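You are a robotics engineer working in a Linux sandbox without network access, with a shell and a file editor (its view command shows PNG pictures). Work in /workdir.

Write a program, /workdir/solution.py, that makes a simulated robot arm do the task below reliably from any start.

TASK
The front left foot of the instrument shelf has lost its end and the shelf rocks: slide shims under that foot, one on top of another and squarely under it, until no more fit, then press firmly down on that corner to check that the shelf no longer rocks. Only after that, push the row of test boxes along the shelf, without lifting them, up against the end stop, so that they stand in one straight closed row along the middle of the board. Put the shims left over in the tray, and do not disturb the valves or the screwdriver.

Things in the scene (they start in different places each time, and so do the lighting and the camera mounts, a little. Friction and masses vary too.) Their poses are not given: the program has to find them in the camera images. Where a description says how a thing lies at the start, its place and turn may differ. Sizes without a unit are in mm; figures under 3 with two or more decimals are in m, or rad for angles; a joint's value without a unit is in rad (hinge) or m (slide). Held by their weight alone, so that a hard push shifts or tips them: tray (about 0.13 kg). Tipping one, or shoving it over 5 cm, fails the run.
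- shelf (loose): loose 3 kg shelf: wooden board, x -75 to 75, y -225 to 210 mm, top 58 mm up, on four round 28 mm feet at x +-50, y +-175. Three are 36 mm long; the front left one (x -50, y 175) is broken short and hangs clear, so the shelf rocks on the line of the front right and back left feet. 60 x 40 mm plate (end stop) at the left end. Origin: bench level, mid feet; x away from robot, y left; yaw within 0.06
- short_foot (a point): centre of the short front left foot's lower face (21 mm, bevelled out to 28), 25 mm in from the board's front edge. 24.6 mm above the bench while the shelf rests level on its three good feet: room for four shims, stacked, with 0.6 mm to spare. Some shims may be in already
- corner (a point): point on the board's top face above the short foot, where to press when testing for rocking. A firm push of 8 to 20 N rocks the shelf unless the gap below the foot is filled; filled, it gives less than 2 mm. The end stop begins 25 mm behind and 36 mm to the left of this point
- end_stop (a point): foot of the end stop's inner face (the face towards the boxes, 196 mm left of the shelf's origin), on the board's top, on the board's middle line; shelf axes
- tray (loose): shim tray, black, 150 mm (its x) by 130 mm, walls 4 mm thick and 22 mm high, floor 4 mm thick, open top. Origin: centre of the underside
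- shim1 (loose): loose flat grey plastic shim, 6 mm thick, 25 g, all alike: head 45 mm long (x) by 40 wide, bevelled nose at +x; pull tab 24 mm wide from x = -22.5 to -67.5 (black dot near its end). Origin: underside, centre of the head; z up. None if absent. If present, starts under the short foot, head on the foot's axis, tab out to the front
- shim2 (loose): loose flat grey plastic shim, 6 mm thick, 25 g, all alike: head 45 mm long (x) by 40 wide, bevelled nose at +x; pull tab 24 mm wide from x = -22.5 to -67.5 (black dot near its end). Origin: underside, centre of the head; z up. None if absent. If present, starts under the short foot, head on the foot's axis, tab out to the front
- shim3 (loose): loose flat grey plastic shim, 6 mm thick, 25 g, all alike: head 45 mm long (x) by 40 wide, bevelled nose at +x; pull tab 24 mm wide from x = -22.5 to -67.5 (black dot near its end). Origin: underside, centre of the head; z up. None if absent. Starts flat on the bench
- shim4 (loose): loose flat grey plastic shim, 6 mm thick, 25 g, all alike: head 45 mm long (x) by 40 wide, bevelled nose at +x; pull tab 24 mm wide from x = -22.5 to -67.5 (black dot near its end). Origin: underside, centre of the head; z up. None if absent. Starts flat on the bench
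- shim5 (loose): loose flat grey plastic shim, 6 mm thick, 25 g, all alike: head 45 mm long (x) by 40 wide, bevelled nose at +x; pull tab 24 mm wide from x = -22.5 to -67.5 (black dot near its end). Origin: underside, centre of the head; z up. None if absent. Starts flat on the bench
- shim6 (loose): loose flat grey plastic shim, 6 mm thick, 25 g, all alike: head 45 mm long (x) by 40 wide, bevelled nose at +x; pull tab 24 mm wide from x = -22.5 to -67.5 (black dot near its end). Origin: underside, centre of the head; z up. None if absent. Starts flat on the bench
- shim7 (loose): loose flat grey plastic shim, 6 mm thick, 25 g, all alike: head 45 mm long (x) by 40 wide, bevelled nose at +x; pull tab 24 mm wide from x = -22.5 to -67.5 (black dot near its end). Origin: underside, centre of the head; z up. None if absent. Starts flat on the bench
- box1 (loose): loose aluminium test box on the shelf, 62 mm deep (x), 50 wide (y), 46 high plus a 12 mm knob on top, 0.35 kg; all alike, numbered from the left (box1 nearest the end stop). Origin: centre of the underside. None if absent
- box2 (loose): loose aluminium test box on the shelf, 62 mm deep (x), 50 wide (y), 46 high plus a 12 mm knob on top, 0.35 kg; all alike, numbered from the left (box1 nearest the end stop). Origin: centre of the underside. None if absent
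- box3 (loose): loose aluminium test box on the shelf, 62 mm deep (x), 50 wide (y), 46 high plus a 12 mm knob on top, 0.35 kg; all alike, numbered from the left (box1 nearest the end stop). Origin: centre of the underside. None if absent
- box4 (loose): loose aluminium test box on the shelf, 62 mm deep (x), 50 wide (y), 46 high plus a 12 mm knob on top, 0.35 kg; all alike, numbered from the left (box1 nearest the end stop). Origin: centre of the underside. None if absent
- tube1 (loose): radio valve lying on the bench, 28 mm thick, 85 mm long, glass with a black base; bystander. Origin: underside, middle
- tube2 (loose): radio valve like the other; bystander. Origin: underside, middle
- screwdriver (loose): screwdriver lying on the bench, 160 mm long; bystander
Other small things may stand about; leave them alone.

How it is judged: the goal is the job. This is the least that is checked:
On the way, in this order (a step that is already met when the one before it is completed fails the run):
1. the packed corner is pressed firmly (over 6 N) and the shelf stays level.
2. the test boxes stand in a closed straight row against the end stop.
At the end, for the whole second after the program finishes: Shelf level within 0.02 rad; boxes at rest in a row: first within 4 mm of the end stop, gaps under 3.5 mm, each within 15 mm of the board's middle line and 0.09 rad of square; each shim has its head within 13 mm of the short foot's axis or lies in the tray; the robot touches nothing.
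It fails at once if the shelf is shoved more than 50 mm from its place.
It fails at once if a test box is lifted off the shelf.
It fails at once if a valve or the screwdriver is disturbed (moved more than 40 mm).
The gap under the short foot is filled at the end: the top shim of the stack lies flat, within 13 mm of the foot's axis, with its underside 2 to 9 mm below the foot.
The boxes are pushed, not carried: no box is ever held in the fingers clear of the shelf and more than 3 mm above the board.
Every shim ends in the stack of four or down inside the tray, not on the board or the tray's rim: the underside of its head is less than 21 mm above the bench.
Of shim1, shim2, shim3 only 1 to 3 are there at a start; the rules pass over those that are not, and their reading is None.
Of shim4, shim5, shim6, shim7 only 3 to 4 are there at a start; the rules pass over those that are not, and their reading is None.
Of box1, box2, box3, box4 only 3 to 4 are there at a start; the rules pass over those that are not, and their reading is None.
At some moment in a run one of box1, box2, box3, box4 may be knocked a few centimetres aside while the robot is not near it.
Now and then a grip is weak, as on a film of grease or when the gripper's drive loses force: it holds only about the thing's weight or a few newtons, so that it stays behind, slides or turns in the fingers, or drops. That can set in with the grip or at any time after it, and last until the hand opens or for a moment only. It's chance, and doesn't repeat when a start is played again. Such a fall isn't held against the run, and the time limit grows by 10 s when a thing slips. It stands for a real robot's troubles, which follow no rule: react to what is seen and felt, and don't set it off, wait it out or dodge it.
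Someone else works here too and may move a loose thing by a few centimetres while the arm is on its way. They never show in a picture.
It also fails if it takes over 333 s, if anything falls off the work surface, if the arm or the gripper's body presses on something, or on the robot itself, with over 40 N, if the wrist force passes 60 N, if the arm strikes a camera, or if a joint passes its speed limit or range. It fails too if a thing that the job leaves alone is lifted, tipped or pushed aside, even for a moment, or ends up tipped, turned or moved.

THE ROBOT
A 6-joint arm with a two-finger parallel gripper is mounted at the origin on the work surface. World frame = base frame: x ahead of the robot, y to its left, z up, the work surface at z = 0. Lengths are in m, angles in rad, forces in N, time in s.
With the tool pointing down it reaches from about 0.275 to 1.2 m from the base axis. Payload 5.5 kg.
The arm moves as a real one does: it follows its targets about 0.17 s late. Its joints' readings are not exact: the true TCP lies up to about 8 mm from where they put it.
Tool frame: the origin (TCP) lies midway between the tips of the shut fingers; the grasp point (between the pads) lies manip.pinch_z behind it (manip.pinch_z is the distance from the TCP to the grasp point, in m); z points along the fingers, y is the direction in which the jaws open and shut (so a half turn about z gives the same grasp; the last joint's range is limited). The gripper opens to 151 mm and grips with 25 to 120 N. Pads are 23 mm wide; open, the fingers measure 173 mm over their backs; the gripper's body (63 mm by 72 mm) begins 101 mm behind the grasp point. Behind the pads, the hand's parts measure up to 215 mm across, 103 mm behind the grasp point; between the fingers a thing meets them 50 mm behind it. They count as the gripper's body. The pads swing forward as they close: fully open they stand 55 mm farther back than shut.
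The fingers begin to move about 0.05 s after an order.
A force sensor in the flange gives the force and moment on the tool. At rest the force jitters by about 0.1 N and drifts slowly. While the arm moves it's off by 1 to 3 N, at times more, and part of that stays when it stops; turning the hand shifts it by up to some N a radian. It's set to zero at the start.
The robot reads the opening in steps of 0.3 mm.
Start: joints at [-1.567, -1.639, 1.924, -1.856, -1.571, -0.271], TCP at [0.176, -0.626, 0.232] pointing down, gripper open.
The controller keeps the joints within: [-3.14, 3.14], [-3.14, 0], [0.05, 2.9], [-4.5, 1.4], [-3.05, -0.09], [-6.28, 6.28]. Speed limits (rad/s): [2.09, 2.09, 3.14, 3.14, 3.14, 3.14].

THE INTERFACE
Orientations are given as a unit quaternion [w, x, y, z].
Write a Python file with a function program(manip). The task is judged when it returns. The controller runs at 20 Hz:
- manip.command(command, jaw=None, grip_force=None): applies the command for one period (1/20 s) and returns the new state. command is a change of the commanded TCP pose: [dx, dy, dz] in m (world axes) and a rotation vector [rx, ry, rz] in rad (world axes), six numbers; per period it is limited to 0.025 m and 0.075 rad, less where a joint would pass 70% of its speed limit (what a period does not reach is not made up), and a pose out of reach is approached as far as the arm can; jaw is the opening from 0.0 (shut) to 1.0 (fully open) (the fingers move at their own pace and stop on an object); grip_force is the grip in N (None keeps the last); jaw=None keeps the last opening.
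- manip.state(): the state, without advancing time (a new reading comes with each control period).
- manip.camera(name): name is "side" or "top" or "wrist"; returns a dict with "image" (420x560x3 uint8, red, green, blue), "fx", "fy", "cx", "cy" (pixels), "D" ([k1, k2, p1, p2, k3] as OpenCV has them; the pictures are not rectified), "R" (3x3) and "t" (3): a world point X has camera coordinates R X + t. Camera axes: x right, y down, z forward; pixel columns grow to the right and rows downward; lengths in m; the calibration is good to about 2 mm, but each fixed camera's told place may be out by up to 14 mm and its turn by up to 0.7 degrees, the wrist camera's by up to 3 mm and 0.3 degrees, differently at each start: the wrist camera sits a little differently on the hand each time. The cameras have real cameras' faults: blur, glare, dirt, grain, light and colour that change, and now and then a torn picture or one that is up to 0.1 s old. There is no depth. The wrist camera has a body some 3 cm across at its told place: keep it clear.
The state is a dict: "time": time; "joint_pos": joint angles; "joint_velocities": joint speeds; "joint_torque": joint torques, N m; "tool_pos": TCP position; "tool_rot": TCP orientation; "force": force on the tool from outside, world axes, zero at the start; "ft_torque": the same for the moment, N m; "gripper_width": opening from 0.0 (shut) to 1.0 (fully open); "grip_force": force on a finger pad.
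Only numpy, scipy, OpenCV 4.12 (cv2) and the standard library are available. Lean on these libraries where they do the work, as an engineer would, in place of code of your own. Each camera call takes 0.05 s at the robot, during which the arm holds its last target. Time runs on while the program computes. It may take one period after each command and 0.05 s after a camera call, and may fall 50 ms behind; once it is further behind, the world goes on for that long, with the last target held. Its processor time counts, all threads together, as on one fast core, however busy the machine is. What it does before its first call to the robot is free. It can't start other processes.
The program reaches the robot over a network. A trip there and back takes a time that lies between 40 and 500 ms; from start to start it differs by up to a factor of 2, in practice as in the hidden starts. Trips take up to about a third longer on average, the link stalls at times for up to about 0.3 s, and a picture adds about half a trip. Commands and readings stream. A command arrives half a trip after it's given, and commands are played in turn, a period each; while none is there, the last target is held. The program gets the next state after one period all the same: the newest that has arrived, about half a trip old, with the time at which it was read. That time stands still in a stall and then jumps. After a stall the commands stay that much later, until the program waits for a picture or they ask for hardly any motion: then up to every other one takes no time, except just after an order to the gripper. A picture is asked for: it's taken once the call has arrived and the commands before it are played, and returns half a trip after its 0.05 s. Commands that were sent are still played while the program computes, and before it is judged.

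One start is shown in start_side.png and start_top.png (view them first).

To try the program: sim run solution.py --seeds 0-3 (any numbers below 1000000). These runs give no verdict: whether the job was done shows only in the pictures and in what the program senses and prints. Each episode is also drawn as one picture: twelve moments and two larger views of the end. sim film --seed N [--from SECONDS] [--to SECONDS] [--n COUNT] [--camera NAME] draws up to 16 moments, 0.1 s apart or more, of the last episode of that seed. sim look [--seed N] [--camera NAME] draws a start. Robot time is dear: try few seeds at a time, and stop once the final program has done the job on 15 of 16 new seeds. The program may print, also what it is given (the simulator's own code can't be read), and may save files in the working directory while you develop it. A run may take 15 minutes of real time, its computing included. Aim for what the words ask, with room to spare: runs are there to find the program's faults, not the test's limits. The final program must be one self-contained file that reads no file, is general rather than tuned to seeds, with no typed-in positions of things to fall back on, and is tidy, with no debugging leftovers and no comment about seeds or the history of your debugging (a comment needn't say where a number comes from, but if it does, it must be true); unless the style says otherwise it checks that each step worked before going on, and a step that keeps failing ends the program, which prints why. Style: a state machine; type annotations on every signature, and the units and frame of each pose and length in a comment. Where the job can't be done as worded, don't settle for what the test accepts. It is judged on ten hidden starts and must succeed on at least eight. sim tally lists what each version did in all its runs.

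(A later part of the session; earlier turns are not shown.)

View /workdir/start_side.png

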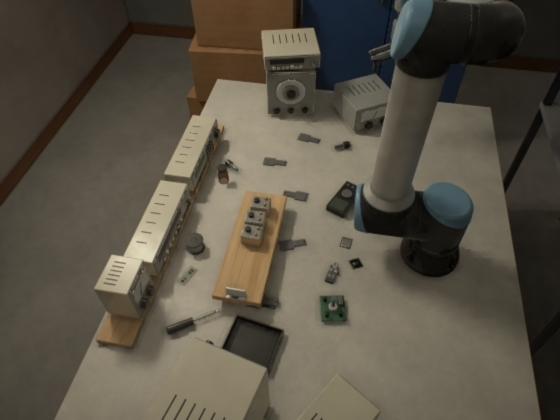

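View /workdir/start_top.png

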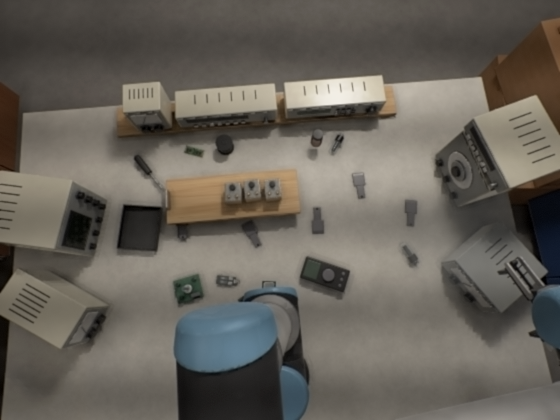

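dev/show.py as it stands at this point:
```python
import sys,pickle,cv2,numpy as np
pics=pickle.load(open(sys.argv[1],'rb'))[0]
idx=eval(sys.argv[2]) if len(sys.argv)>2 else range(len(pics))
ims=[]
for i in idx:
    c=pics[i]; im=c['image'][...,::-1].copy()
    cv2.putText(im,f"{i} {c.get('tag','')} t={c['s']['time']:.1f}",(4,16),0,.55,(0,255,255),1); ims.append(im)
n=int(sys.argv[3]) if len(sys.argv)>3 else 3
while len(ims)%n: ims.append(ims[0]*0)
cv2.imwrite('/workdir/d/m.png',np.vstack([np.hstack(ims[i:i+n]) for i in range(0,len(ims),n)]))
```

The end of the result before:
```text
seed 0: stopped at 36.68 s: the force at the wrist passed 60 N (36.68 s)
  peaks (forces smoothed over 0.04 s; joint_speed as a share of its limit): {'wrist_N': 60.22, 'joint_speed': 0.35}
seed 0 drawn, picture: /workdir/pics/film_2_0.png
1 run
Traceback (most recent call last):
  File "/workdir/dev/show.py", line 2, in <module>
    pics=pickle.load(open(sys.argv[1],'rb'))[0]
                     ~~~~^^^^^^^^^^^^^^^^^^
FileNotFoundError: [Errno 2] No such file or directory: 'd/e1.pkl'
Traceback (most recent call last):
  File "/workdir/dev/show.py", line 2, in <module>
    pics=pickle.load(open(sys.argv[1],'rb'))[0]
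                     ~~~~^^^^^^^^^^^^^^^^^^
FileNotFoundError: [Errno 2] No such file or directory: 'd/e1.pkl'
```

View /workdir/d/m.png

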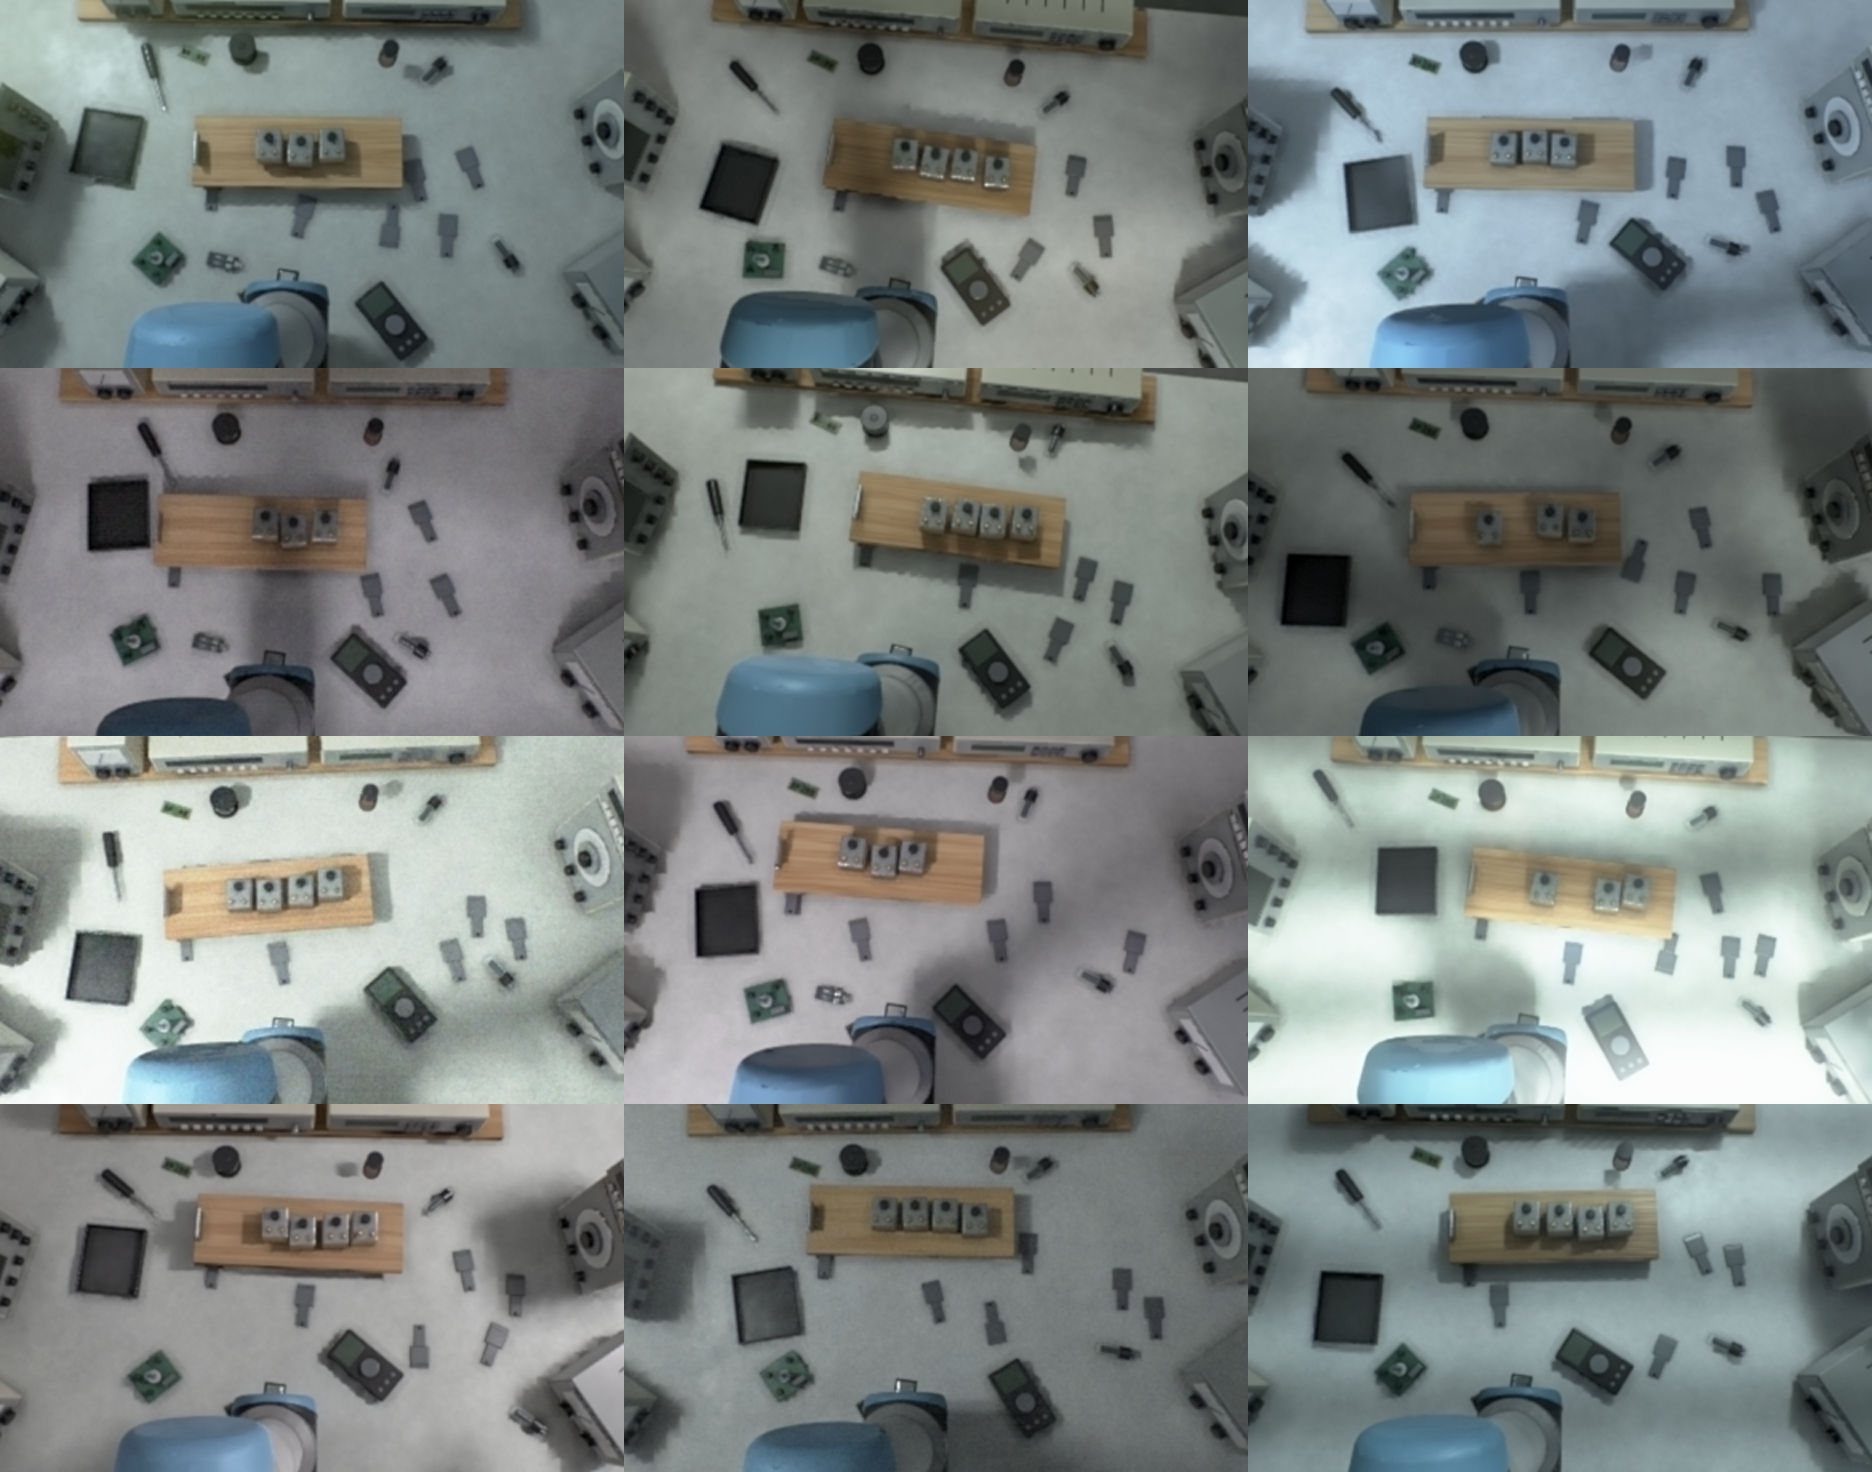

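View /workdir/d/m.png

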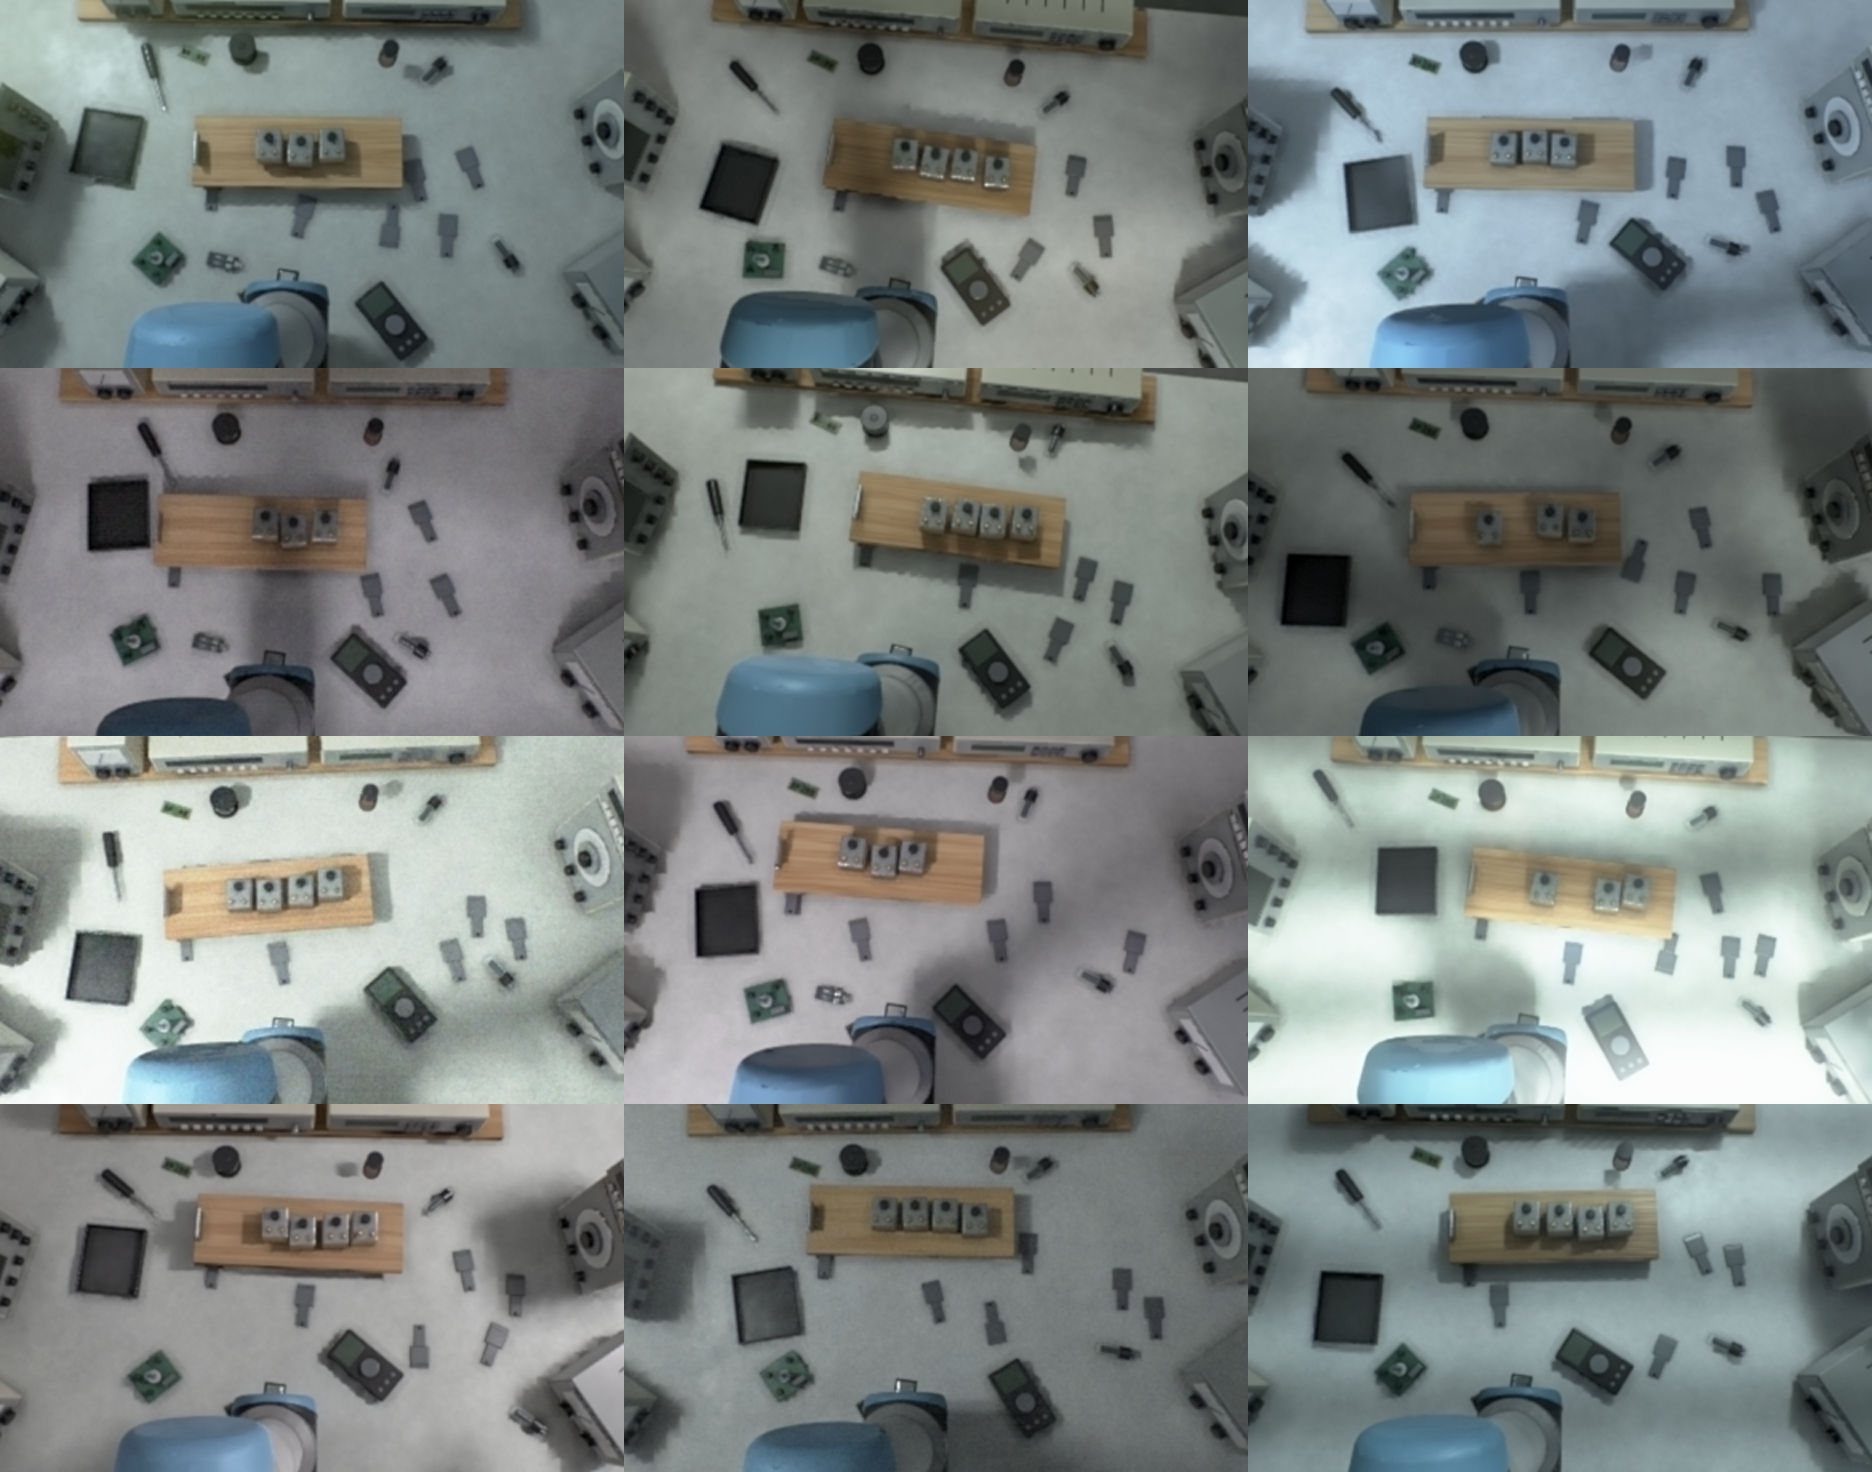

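```bash
cd /workdir; sim film --seed 0 --from 30 --to 36.7 --n 9
```

View /workdir/pics/film_2_0.png

```text
picture: /workdir/pics/part_0_0.png
```

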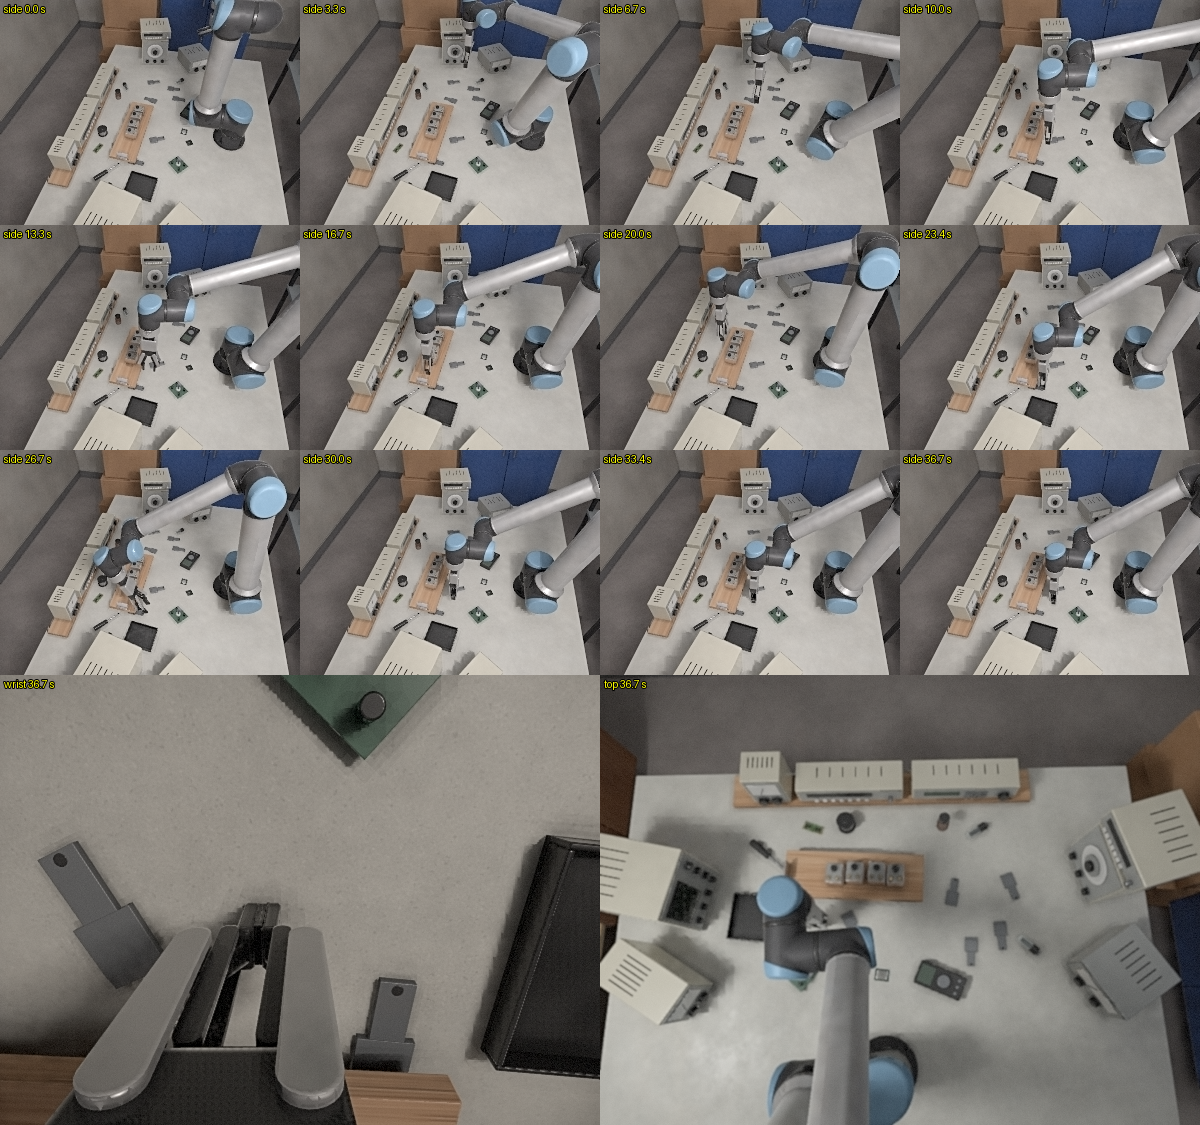

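```bash
cd /workdir; cat dev/lib.py > dev/e1.py; cat >> dev/e1.py <<'E'
def probe(a,lim=25,v=0.00004):
    a.wait(.5); f0=a.s['force'].copy()
    for i in range(300):
        a.step(np.array([0,0,-v]))
        if a.s['force'][2]-f0[2]>lim: break
    a.wait(1.5)
def program(m):
  a=A(m)
  try:
    a.pic('top'); a.pic('side')
    a.go(a.p+[0,0,.1],settle=False)
    a.go([.45,-.3,.25],down(0)); a.pic()
    a.go([.45,-.0,.25]); a.pic()
    a.go([.45,.28,.25]); a.pic()
    a.wait(1,jaw=0.3);a.pic()
    a.go([.45,.28,.2],down(np.pi/2),settle=False)
    a.go([.56,.28,.15],down(np.pi)); a.pic()
    a.go([.56,.05,.15]); a.pic()
    a.go([.65,.05,.15]); a.pic()
    a.go([.50,.28,.10]); a.pic()
    a.go([.48,.28,.04]); a.pic(); a.pic('side'); a.pic('top')
    a.go([.46,.28,.06],down(np.pi,0.4)); a.pic(); a.pic('side')
    a.go([.44,.2,.06],down(np.pi))
    for j in (0.2,0.1,0):
        a.wait(1,jaw=j); a.pic()
    a.go([.42,.1,.05]); a.wait(1,jaw=.3);a.pic()
    a.go([.42,.1,.05],down(np.pi/2)); a.pic(); a.pic('side')
    a.go([.42,.1,.05],down(0)); a.pic()
    a.go([.44,.2,.05],down(np.pi/2),settle=False);a.go([.44,.2,.05],down(np.pi));a.wait(1,jaw=0)
    a.save('e1.pkl')
    a.go([.44,.2,.006]); probe(a,8);a.pic()
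    z=a.p[2]; a.save('e1.pkl')
    a.go(a.p+[0,0,.002]);a.wait(1,jaw=.2,grip_force=25);probe(a,8); a.save('e1.pkl')
    a.go(a.p+[0,0,.002]);a.wait(1,jaw=.4,grip_force=25);probe(a,8); a.save('e1.pkl')
    a.go(a.p+[0,0,.002]);a.wait(1,jaw=.6,grip_force=25);probe(a,8); a.save('e1.pkl')
    a.go(a.p+[0,0,.05])
  finally: a.save('e1.pkl')
E
sim run dev/e1.py --seeds 0
python3 dev/show.py d/e1.pkl "range(2,14)"; cp d/m.png d/m1.png;  python3 dev/show.py d/e1.pkl "range(14,23)"
python3 - <<'E'
import pickle,numpy as np
p,l=pickle.load(open('/workdir/d/e1.pkl','rb'))
for i,(c,s) in enumerate(l):
    if c[2]<.0065 and (i%10==0 or s['force'][2]>3 and i%2==0): print(i,'%.2f'%s['time'],'%.3f %.3f'%(c[2]*1e3,s['tool_pos'][2]*1e3),s['force'].round(1),'%.3f'%s['gripper_width'])
E
```

View /workdir/d/m1.png

View /workdir/d/m.png

```text
seed 0: ran (95.39 s)
  peaks (forces smoothed over 0.04 s; joint_speed as a share of its limit): {'wrist_N': 20.3, 'joint_speed': 0.42}
seed 0 drawn, picture: /workdir/pics/film_3_0.png
1 run
850 48.85 6.000 7.830 [  7.8 -15.7  -0.4] 0.000
860 49.35 6.000 5.996 [  7.7 -15.3   0.2] 0.000
870 49.85 5.960 6.008 [  7.9 -15.6   0.4] 0.000
880 50.35 5.560 5.828 [  7.9 -15.5   0.7] 0.000
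890 50.73 5.160 5.526 [  7.6 -15.5   0.3] 0.000
900 51.35 4.760 5.024 [  7.9 -15.6   0. ] -0.000
910 51.85 4.360 4.629 [  7.7 -15.8   0.3] 0.000
920 52.35 3.960 4.230 [  7.7 -15.8  -0.3] 0.000
930 52.85 3.560 3.844 [  7.  -15.8   2.1] 0.000
932 52.95 3.480 3.810 [  5.2 -16.    5.3] 0.000
934 53.05 3.400 3.782 [  3.6 -16.1   8.6] 0.000
936 53.15 3.400 3.781 [  1.6 -16.   11.9] 0.000
938 53.25 3.400 3.744 [ -0.2 -16.4  15.4] 0.000
940 53.35 3.400 3.731 [ -1.  -16.1  17.2] 0.000
942 53.45 3.400 3.734 [ -1.3 -16.5  18. ] 0.000
944 53.55 3.400 3.751 [ -1.5 -16.7  17.6] 0.000
946 53.65 3.400 3.727 [ -1.6 -16.6  17.9] 0.000
948 53.75 3.400 3.738 [ -1.8 -16.6  18. ] 0.000
950 53.85 3.400 3.749 [ -1.3 -16.4  17.9] 0.000
952 53.95 3.400 3.722 [ -1.3 -16.4  17.9] 0.000
954 54.05 3.400 3.725 [ -1.6 -16.6  17.8] 0.000
956 54.15 3.400 3.741 [ -1.5 -16.3  18. ] 0.000
958 54.25 3.400 3.740 [ -1.6 -16.4  18.1] 0.000
960 54.35 3.400 3.744 [ -1.6 -16.5  18. ] 0.000
962 54.45 3.400 3.744 [ -1.6 -16.5  18.1] 0.000
964 54.55 3.400 3.732 [ -1.6 -16.7  17.9] 0.000
966 54.92 3.712 3.720 [ -1.5 -16.3  17.9] 0.000
968 55.02 4.400 3.749 [ -1.8 -16.6  18.1] 0.000
970 55.12 5.087 3.772 [  1.3 -16.2  12.1] 0.000
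980 55.62 5.400 5.372 [  8.  -15.9   0. ] 0.000
990 56.12 5.400 5.420 [  8.  -15.6   0. ] 0.000
1000 56.62 5.400 5.430 [  8.  -15.7  -0.1] 0.200
1010 57.12 5.400 5.410 [  8.  -15.7   0.1] 0.200
1020 57.62 5.320 5.408 [  8.  -15.8  -0.2] 0.200
1030 58.12 4.920 5.184 [  8.  -15.5   0. ] 0.200
1040 58.62 4.520 4.799 [  7.7 -15.6   0. ] 0.200
1050 59.12 4.120 4.382 [  8.  -15.5   0. ] 0.200
1060 59.62 3.720 3.998 [  8.  -15.3   0. ] 0.200
1070 60.12 3.320 3.565 [  7.9 -15.5  -0. ] 0.200
1080 60.62 2.920 3.174 [  8.2 -15.5  -0. ] 0.200
1090 61.12 2.520 2.797 [  8.1 -15.6  -0.1] 0.200
1100 61.62 2.120 2.401 [  7.4 -15.8   1.7] 0.200
1102 61.71 2.040 2.370 [  6.1 -16.    4. ] 0.200
1104 61.83 1.960 2.327 [  4.4 -15.8   7.2] 0.200
1106 61.92 1.920 2.327 [  2.7 -16.1  10.1] 0.200
1108 62.02 1.920 2.258 [  1.6 -16.2  12.8] 0.200
1110 62.12 1.920 2.242 [  0.2 -16.4  15.5] 0.200
1112 62.23 1.920 2.263 [ -0.4 -16.3  16.6] 0.200
1114 62.33 1.920 2.254 [ -0.8 -16.7  16.7] 0.200
1116 62.42 1.920 2.255 [ -1.1 -16.4  17.1] 0.200
1118 62.52 1.920 2.247 [ -0.9 -16.4  17.2] 0.200
1120 62.62 1.920 2.242 [ -0.8 -16.4  17.3] 0.200
1122 62.73 1.920 2.252 [ -0.7 -16.4  16.7] 0.200
1124 62.83 1.920 2.263 [ -0.8 -16.2  17.1] 0.200
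1126 62.92 1.920 2.233 [ -0.9 -16.4  17. ] 0.200
1128 63.02 1.920 2.264 [ -0.9 -16.5  17.1] 0.200
1130 63.12 1.920 2.242 [ -0.9 -16.6  17. ] 0.200
1132 63.23 1.920 2.252 [ -0.8 -16.2  16.9] 0.200
1134 63.33 1.920 2.246 [ -0.8 -16.1  17.2] 0.200
1136 63.42 2.006 2.260 [ -0.9 -16.3  17.2] 0.200
1138 63.52 2.553 2.273 [ -0.9 -16.4  17.3] 0.200
1140 63.62 3.287 2.262 [ -0.5 -16.4  16.8] 0.200
1142 63.73 3.834 2.338 [  2.9 -16.2   9.2] 0.200
1150 64.12 3.920 3.847 [  7.9 -15.5  -0.1] 0.200
1160 64.62 3.920 3.921 [  7.9 -15.9   0.1] 0.200
1170 65.12 3.920 3.925 [  8.  -15.8   0. ] 0.400
1180 65.57 3.920 3.930 [  7.8 -15.7   0.2] 0.400
1190 66.12 3.880 3.917 [  7.9 -15.7  -0.1] 0.400
1200 66.62 3.480 3.738 [  7.9 -15.8  -0.1] 0.400
1210 67.12 3.080 3.361 [  8.4 -15.8  -0. ] 0.400
1220 67.62 2.680 2.956 [  8.1 -15.7   0.2] 0.400
1230 68.12 2.280 2.537 [  7.9 -15.7   0.2] 0.400
1240 68.62 1.880 2.148 [  8.  -15.7   0.2] 0.400
1250 69.12 1.480 1.758 [  7.7 -15.7   0.1] 0.400
1260 69.62 1.080 1.347 [  7.9 -15.8  -0.1] 0.400
1270 70.12 0.680 0.956 [  8.  -15.5  -0. ] 0.400
1280 70.62 0.280 0.543 [  8.1 -15.5   0.1] 0.400
1290 71.12 -0.120 0.145 [  8.  -15.5   0.1] 0.400
1300 71.62 -0.520 -0.251 [  7.8 -15.9   0.3] 0.400
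1310 72.12 -0.920 -0.678 [  7.9 -15.9   0. ] 0.400
1320 72.62 -1.320 -1.073 [  7.9 -15.8   0.4] 0.400
1330 73.12 -1.720 -1.448 [  7.9 -15.5   0.1] 0.400
1340 73.62 -2.120 -1.856 [  8.  -15.8   0.4] 0.400
1348 74.03 -2.440 -2.142 [  6.2 -16.    3.1] 0.400
1350 74.12 -2.520 -2.176 [  5.  -16.1   5.9] 0.400
1352 74.22 -2.600 -2.174 [  3.5 -16.4   8.9] 0.400
1354 74.33 -2.600 -2.219 [  1.9 -16.8  11.8] 0.400
1356 74.42 -2.600 -2.263 [  0.  -17.2  15.2] 0.400
1358 74.53 -2.600 -2.263 [ -0.9 -17.5  17. ] 0.400
1360 74.62 -2.600 -2.268 [ -1.  -17.7  17.4] 0.400
1362 74.72 -2.600 -2.256 [ -1.2 -17.5  17.6] 0.400
1364 74.83 -2.600 -2.249 [ -1.  -17.7  17.4] 0.400
1366 74.92 -2.600 -2.265 [ -1.  -17.6  17.5] 0.400
1368 75.03 -2.600 -2.246 [ -1.2 -17.5  17.4] 0.400
1370 75.12 -2.600 -2.272 [ -1.4 -17.7  17.5] 0.400
1372 75.22 -2.600 -2.285 [ -1.1 -17.3  17.6] 0.400
1374 75.33 -2.600 -2.273 [ -1.1 -17.6  17.6] 0.400
1376 75.42 -2.600 -2.265 [ -1.3 -17.4  17.2] 0.400
1378 75.53 -2.600 -2.265 [ -1.2 -17.3  17.4] 0.400
1380 75.62 -2.600 -2.282 [ -1.  -17.6  17.6] 0.400
1382 75.72 -2.600 -2.266 [ -1.5 -17.3  17.5] 0.400
1384 75.83 -2.288 -2.264 [ -1.3 -17.4  17.7] 0.400
1386 75.92 -1.600 -2.261 [ -1.4 -17.4  17.4] 0.400
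1388 76.03 -0.913 -2.232 [  0.6 -17.1  13.6] 0.400
1390 76.12 -0.600 -2.067 [  7.5 -15.5   0.5] 0.400
1400 76.62 -0.600 -0.573 [  7.7 -15.5   0.2] 0.400
1410 77.12 -0.600 -0.587 [  8.  -15.8   0.3] 0.400
1420 77.62 -0.600 -0.567 [  7.7 -15.5   0. ] 0.601
1430 78.12 -0.600 -0.576 [  7.9 -15.6   0. ] 0.601
1440 78.62 -0.760 -0.589 [  7.5 -15.6  -0.1] 0.601
1450 78.88 -1.160 -0.679 [  7.8 -15.5   0. ] 0.601
1460 79.62 -1.560 -1.285 [  7.8 -15.7   0.3] 0.601
1470 80.12 -1.960 -1.705 [  7.7 -15.8   0.2] 0.601
1480 80.62 -2.360 -2.099 [  7.5 -15.4   0.1] 0.601
1490 81.12 -2.760 -2.518 [  7.6 -15.5   0.2] 0.601
1500 81.62 -3.160 -2.903 [  7.9 -15.7   0.2] 0.601
1510 82.12 -3.560 -3.288 [  7.8 -15.5   0.4] 0.601
1520 82.62 -3.960 -3.698 [  8.  -15.6   0.4] 0.601
1530 83.12 -4.360 -4.098 [  7.8 -15.5   0.5] 0.601
1540 83.62 -4.760 -4.483 [  8.1 -15.7   0.6] 0.601
1550 84.12 -5.160 -4.892 [  7.7 -15.4   0.3] 0.601
1560 84.62 -5.560 -5.289 [  7.9 -15.3   0.4] 0.601
1570 85.12 -5.960 -5.691 [  7.6 -15.4   0.5] 0.601
1580 85.62 -6.360 -6.098 [  7.8 -15.8   0.3] 0.601
1590 86.12 -6.760 -6.507 [  7.9 -15.6   0. ] 0.601
1600 86.62 -7.160 -6.877 [  8.1 -15.5   0.2] 0.601
1610 87.12 -7.560 -7.293 [  7.8 -15.7   0.5] 0.601
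1620 87.62 -7.960 -7.686 [  7.8 -15.8   0.3] 0.601
1630 88.12 -8.360 -8.107 [  7.7 -15.6   0.1] 0.601
1640 88.62 -8.760 -8.490 [  7.8 -15.8   0. ] 0.601
1650 89.12 -9.160 -8.906 [  7.6 -15.7  -0.2] 0.601
1660 89.62 -9.560 -9.293 [  7.9 -15.8   0.1] 0.601
1670 90.12 -9.960 -9.676 [  7.8 -15.4   0.2] 0.601
1680 90.62 -10.360 -10.085 [  7.4 -15.8   0. ] 0.601
1690 91.12 -10.760 -10.419 [  4.9 -16.2   6. ] 0.601
1692 91.22 -10.840 -10.435 [  3.  -16.7   8.8] 0.601
1694 91.33 -10.840 -10.473 [  1.5 -17.3  11.9] 0.601
1696 91.42 -10.840 -10.501 [  0.1 -17.7  15.1] 0.601
1698 91.53 -10.840 -10.504 [ -1.2 -18.   17.1] 0.601
1700 91.62 -10.840 -10.503 [ -1.3 -18.1  17.4] 0.601
1702 91.72 -10.840 -10.532 [ -1.7 -18.2  17.7] 0.601
1704 91.83 -10.840 -10.501 [ -1.6 -18.   17.6] 0.601
1706 91.92 -10.840 -10.500 [ -1.4 -18.2  17.7] 0.601
1708 92.03 -10.840 -10.525 [ -1.8 -18.3  17.5] 0.601
1710 92.12 -10.840 -10.516 [ -1.5 -18.   17.6] 0.601
1712 92.13 -10.840 -10.502 [ -1.6 -18.4  17.8] 0.601
1714 92.13 -10.840 -10.502 [ -1.6 -18.4  17.8] 0.601
1716 92.42 -10.840 -10.522 [ -1.9 -17.9  17.8] 0.601
1718 92.53 -10.840 -10.506 [ -1.5 -18.3  17.5] 0.601
1720 92.62 -10.840 -10.526 [ -1.6 -18.1  17.7] 0.601
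1722 92.72 -10.840 -10.525 [ -1.6 -18.2  17.5] 0.601
1724 92.83 -3.028 -10.509 [ -1.7 -18.2  17.6] 0.601
```

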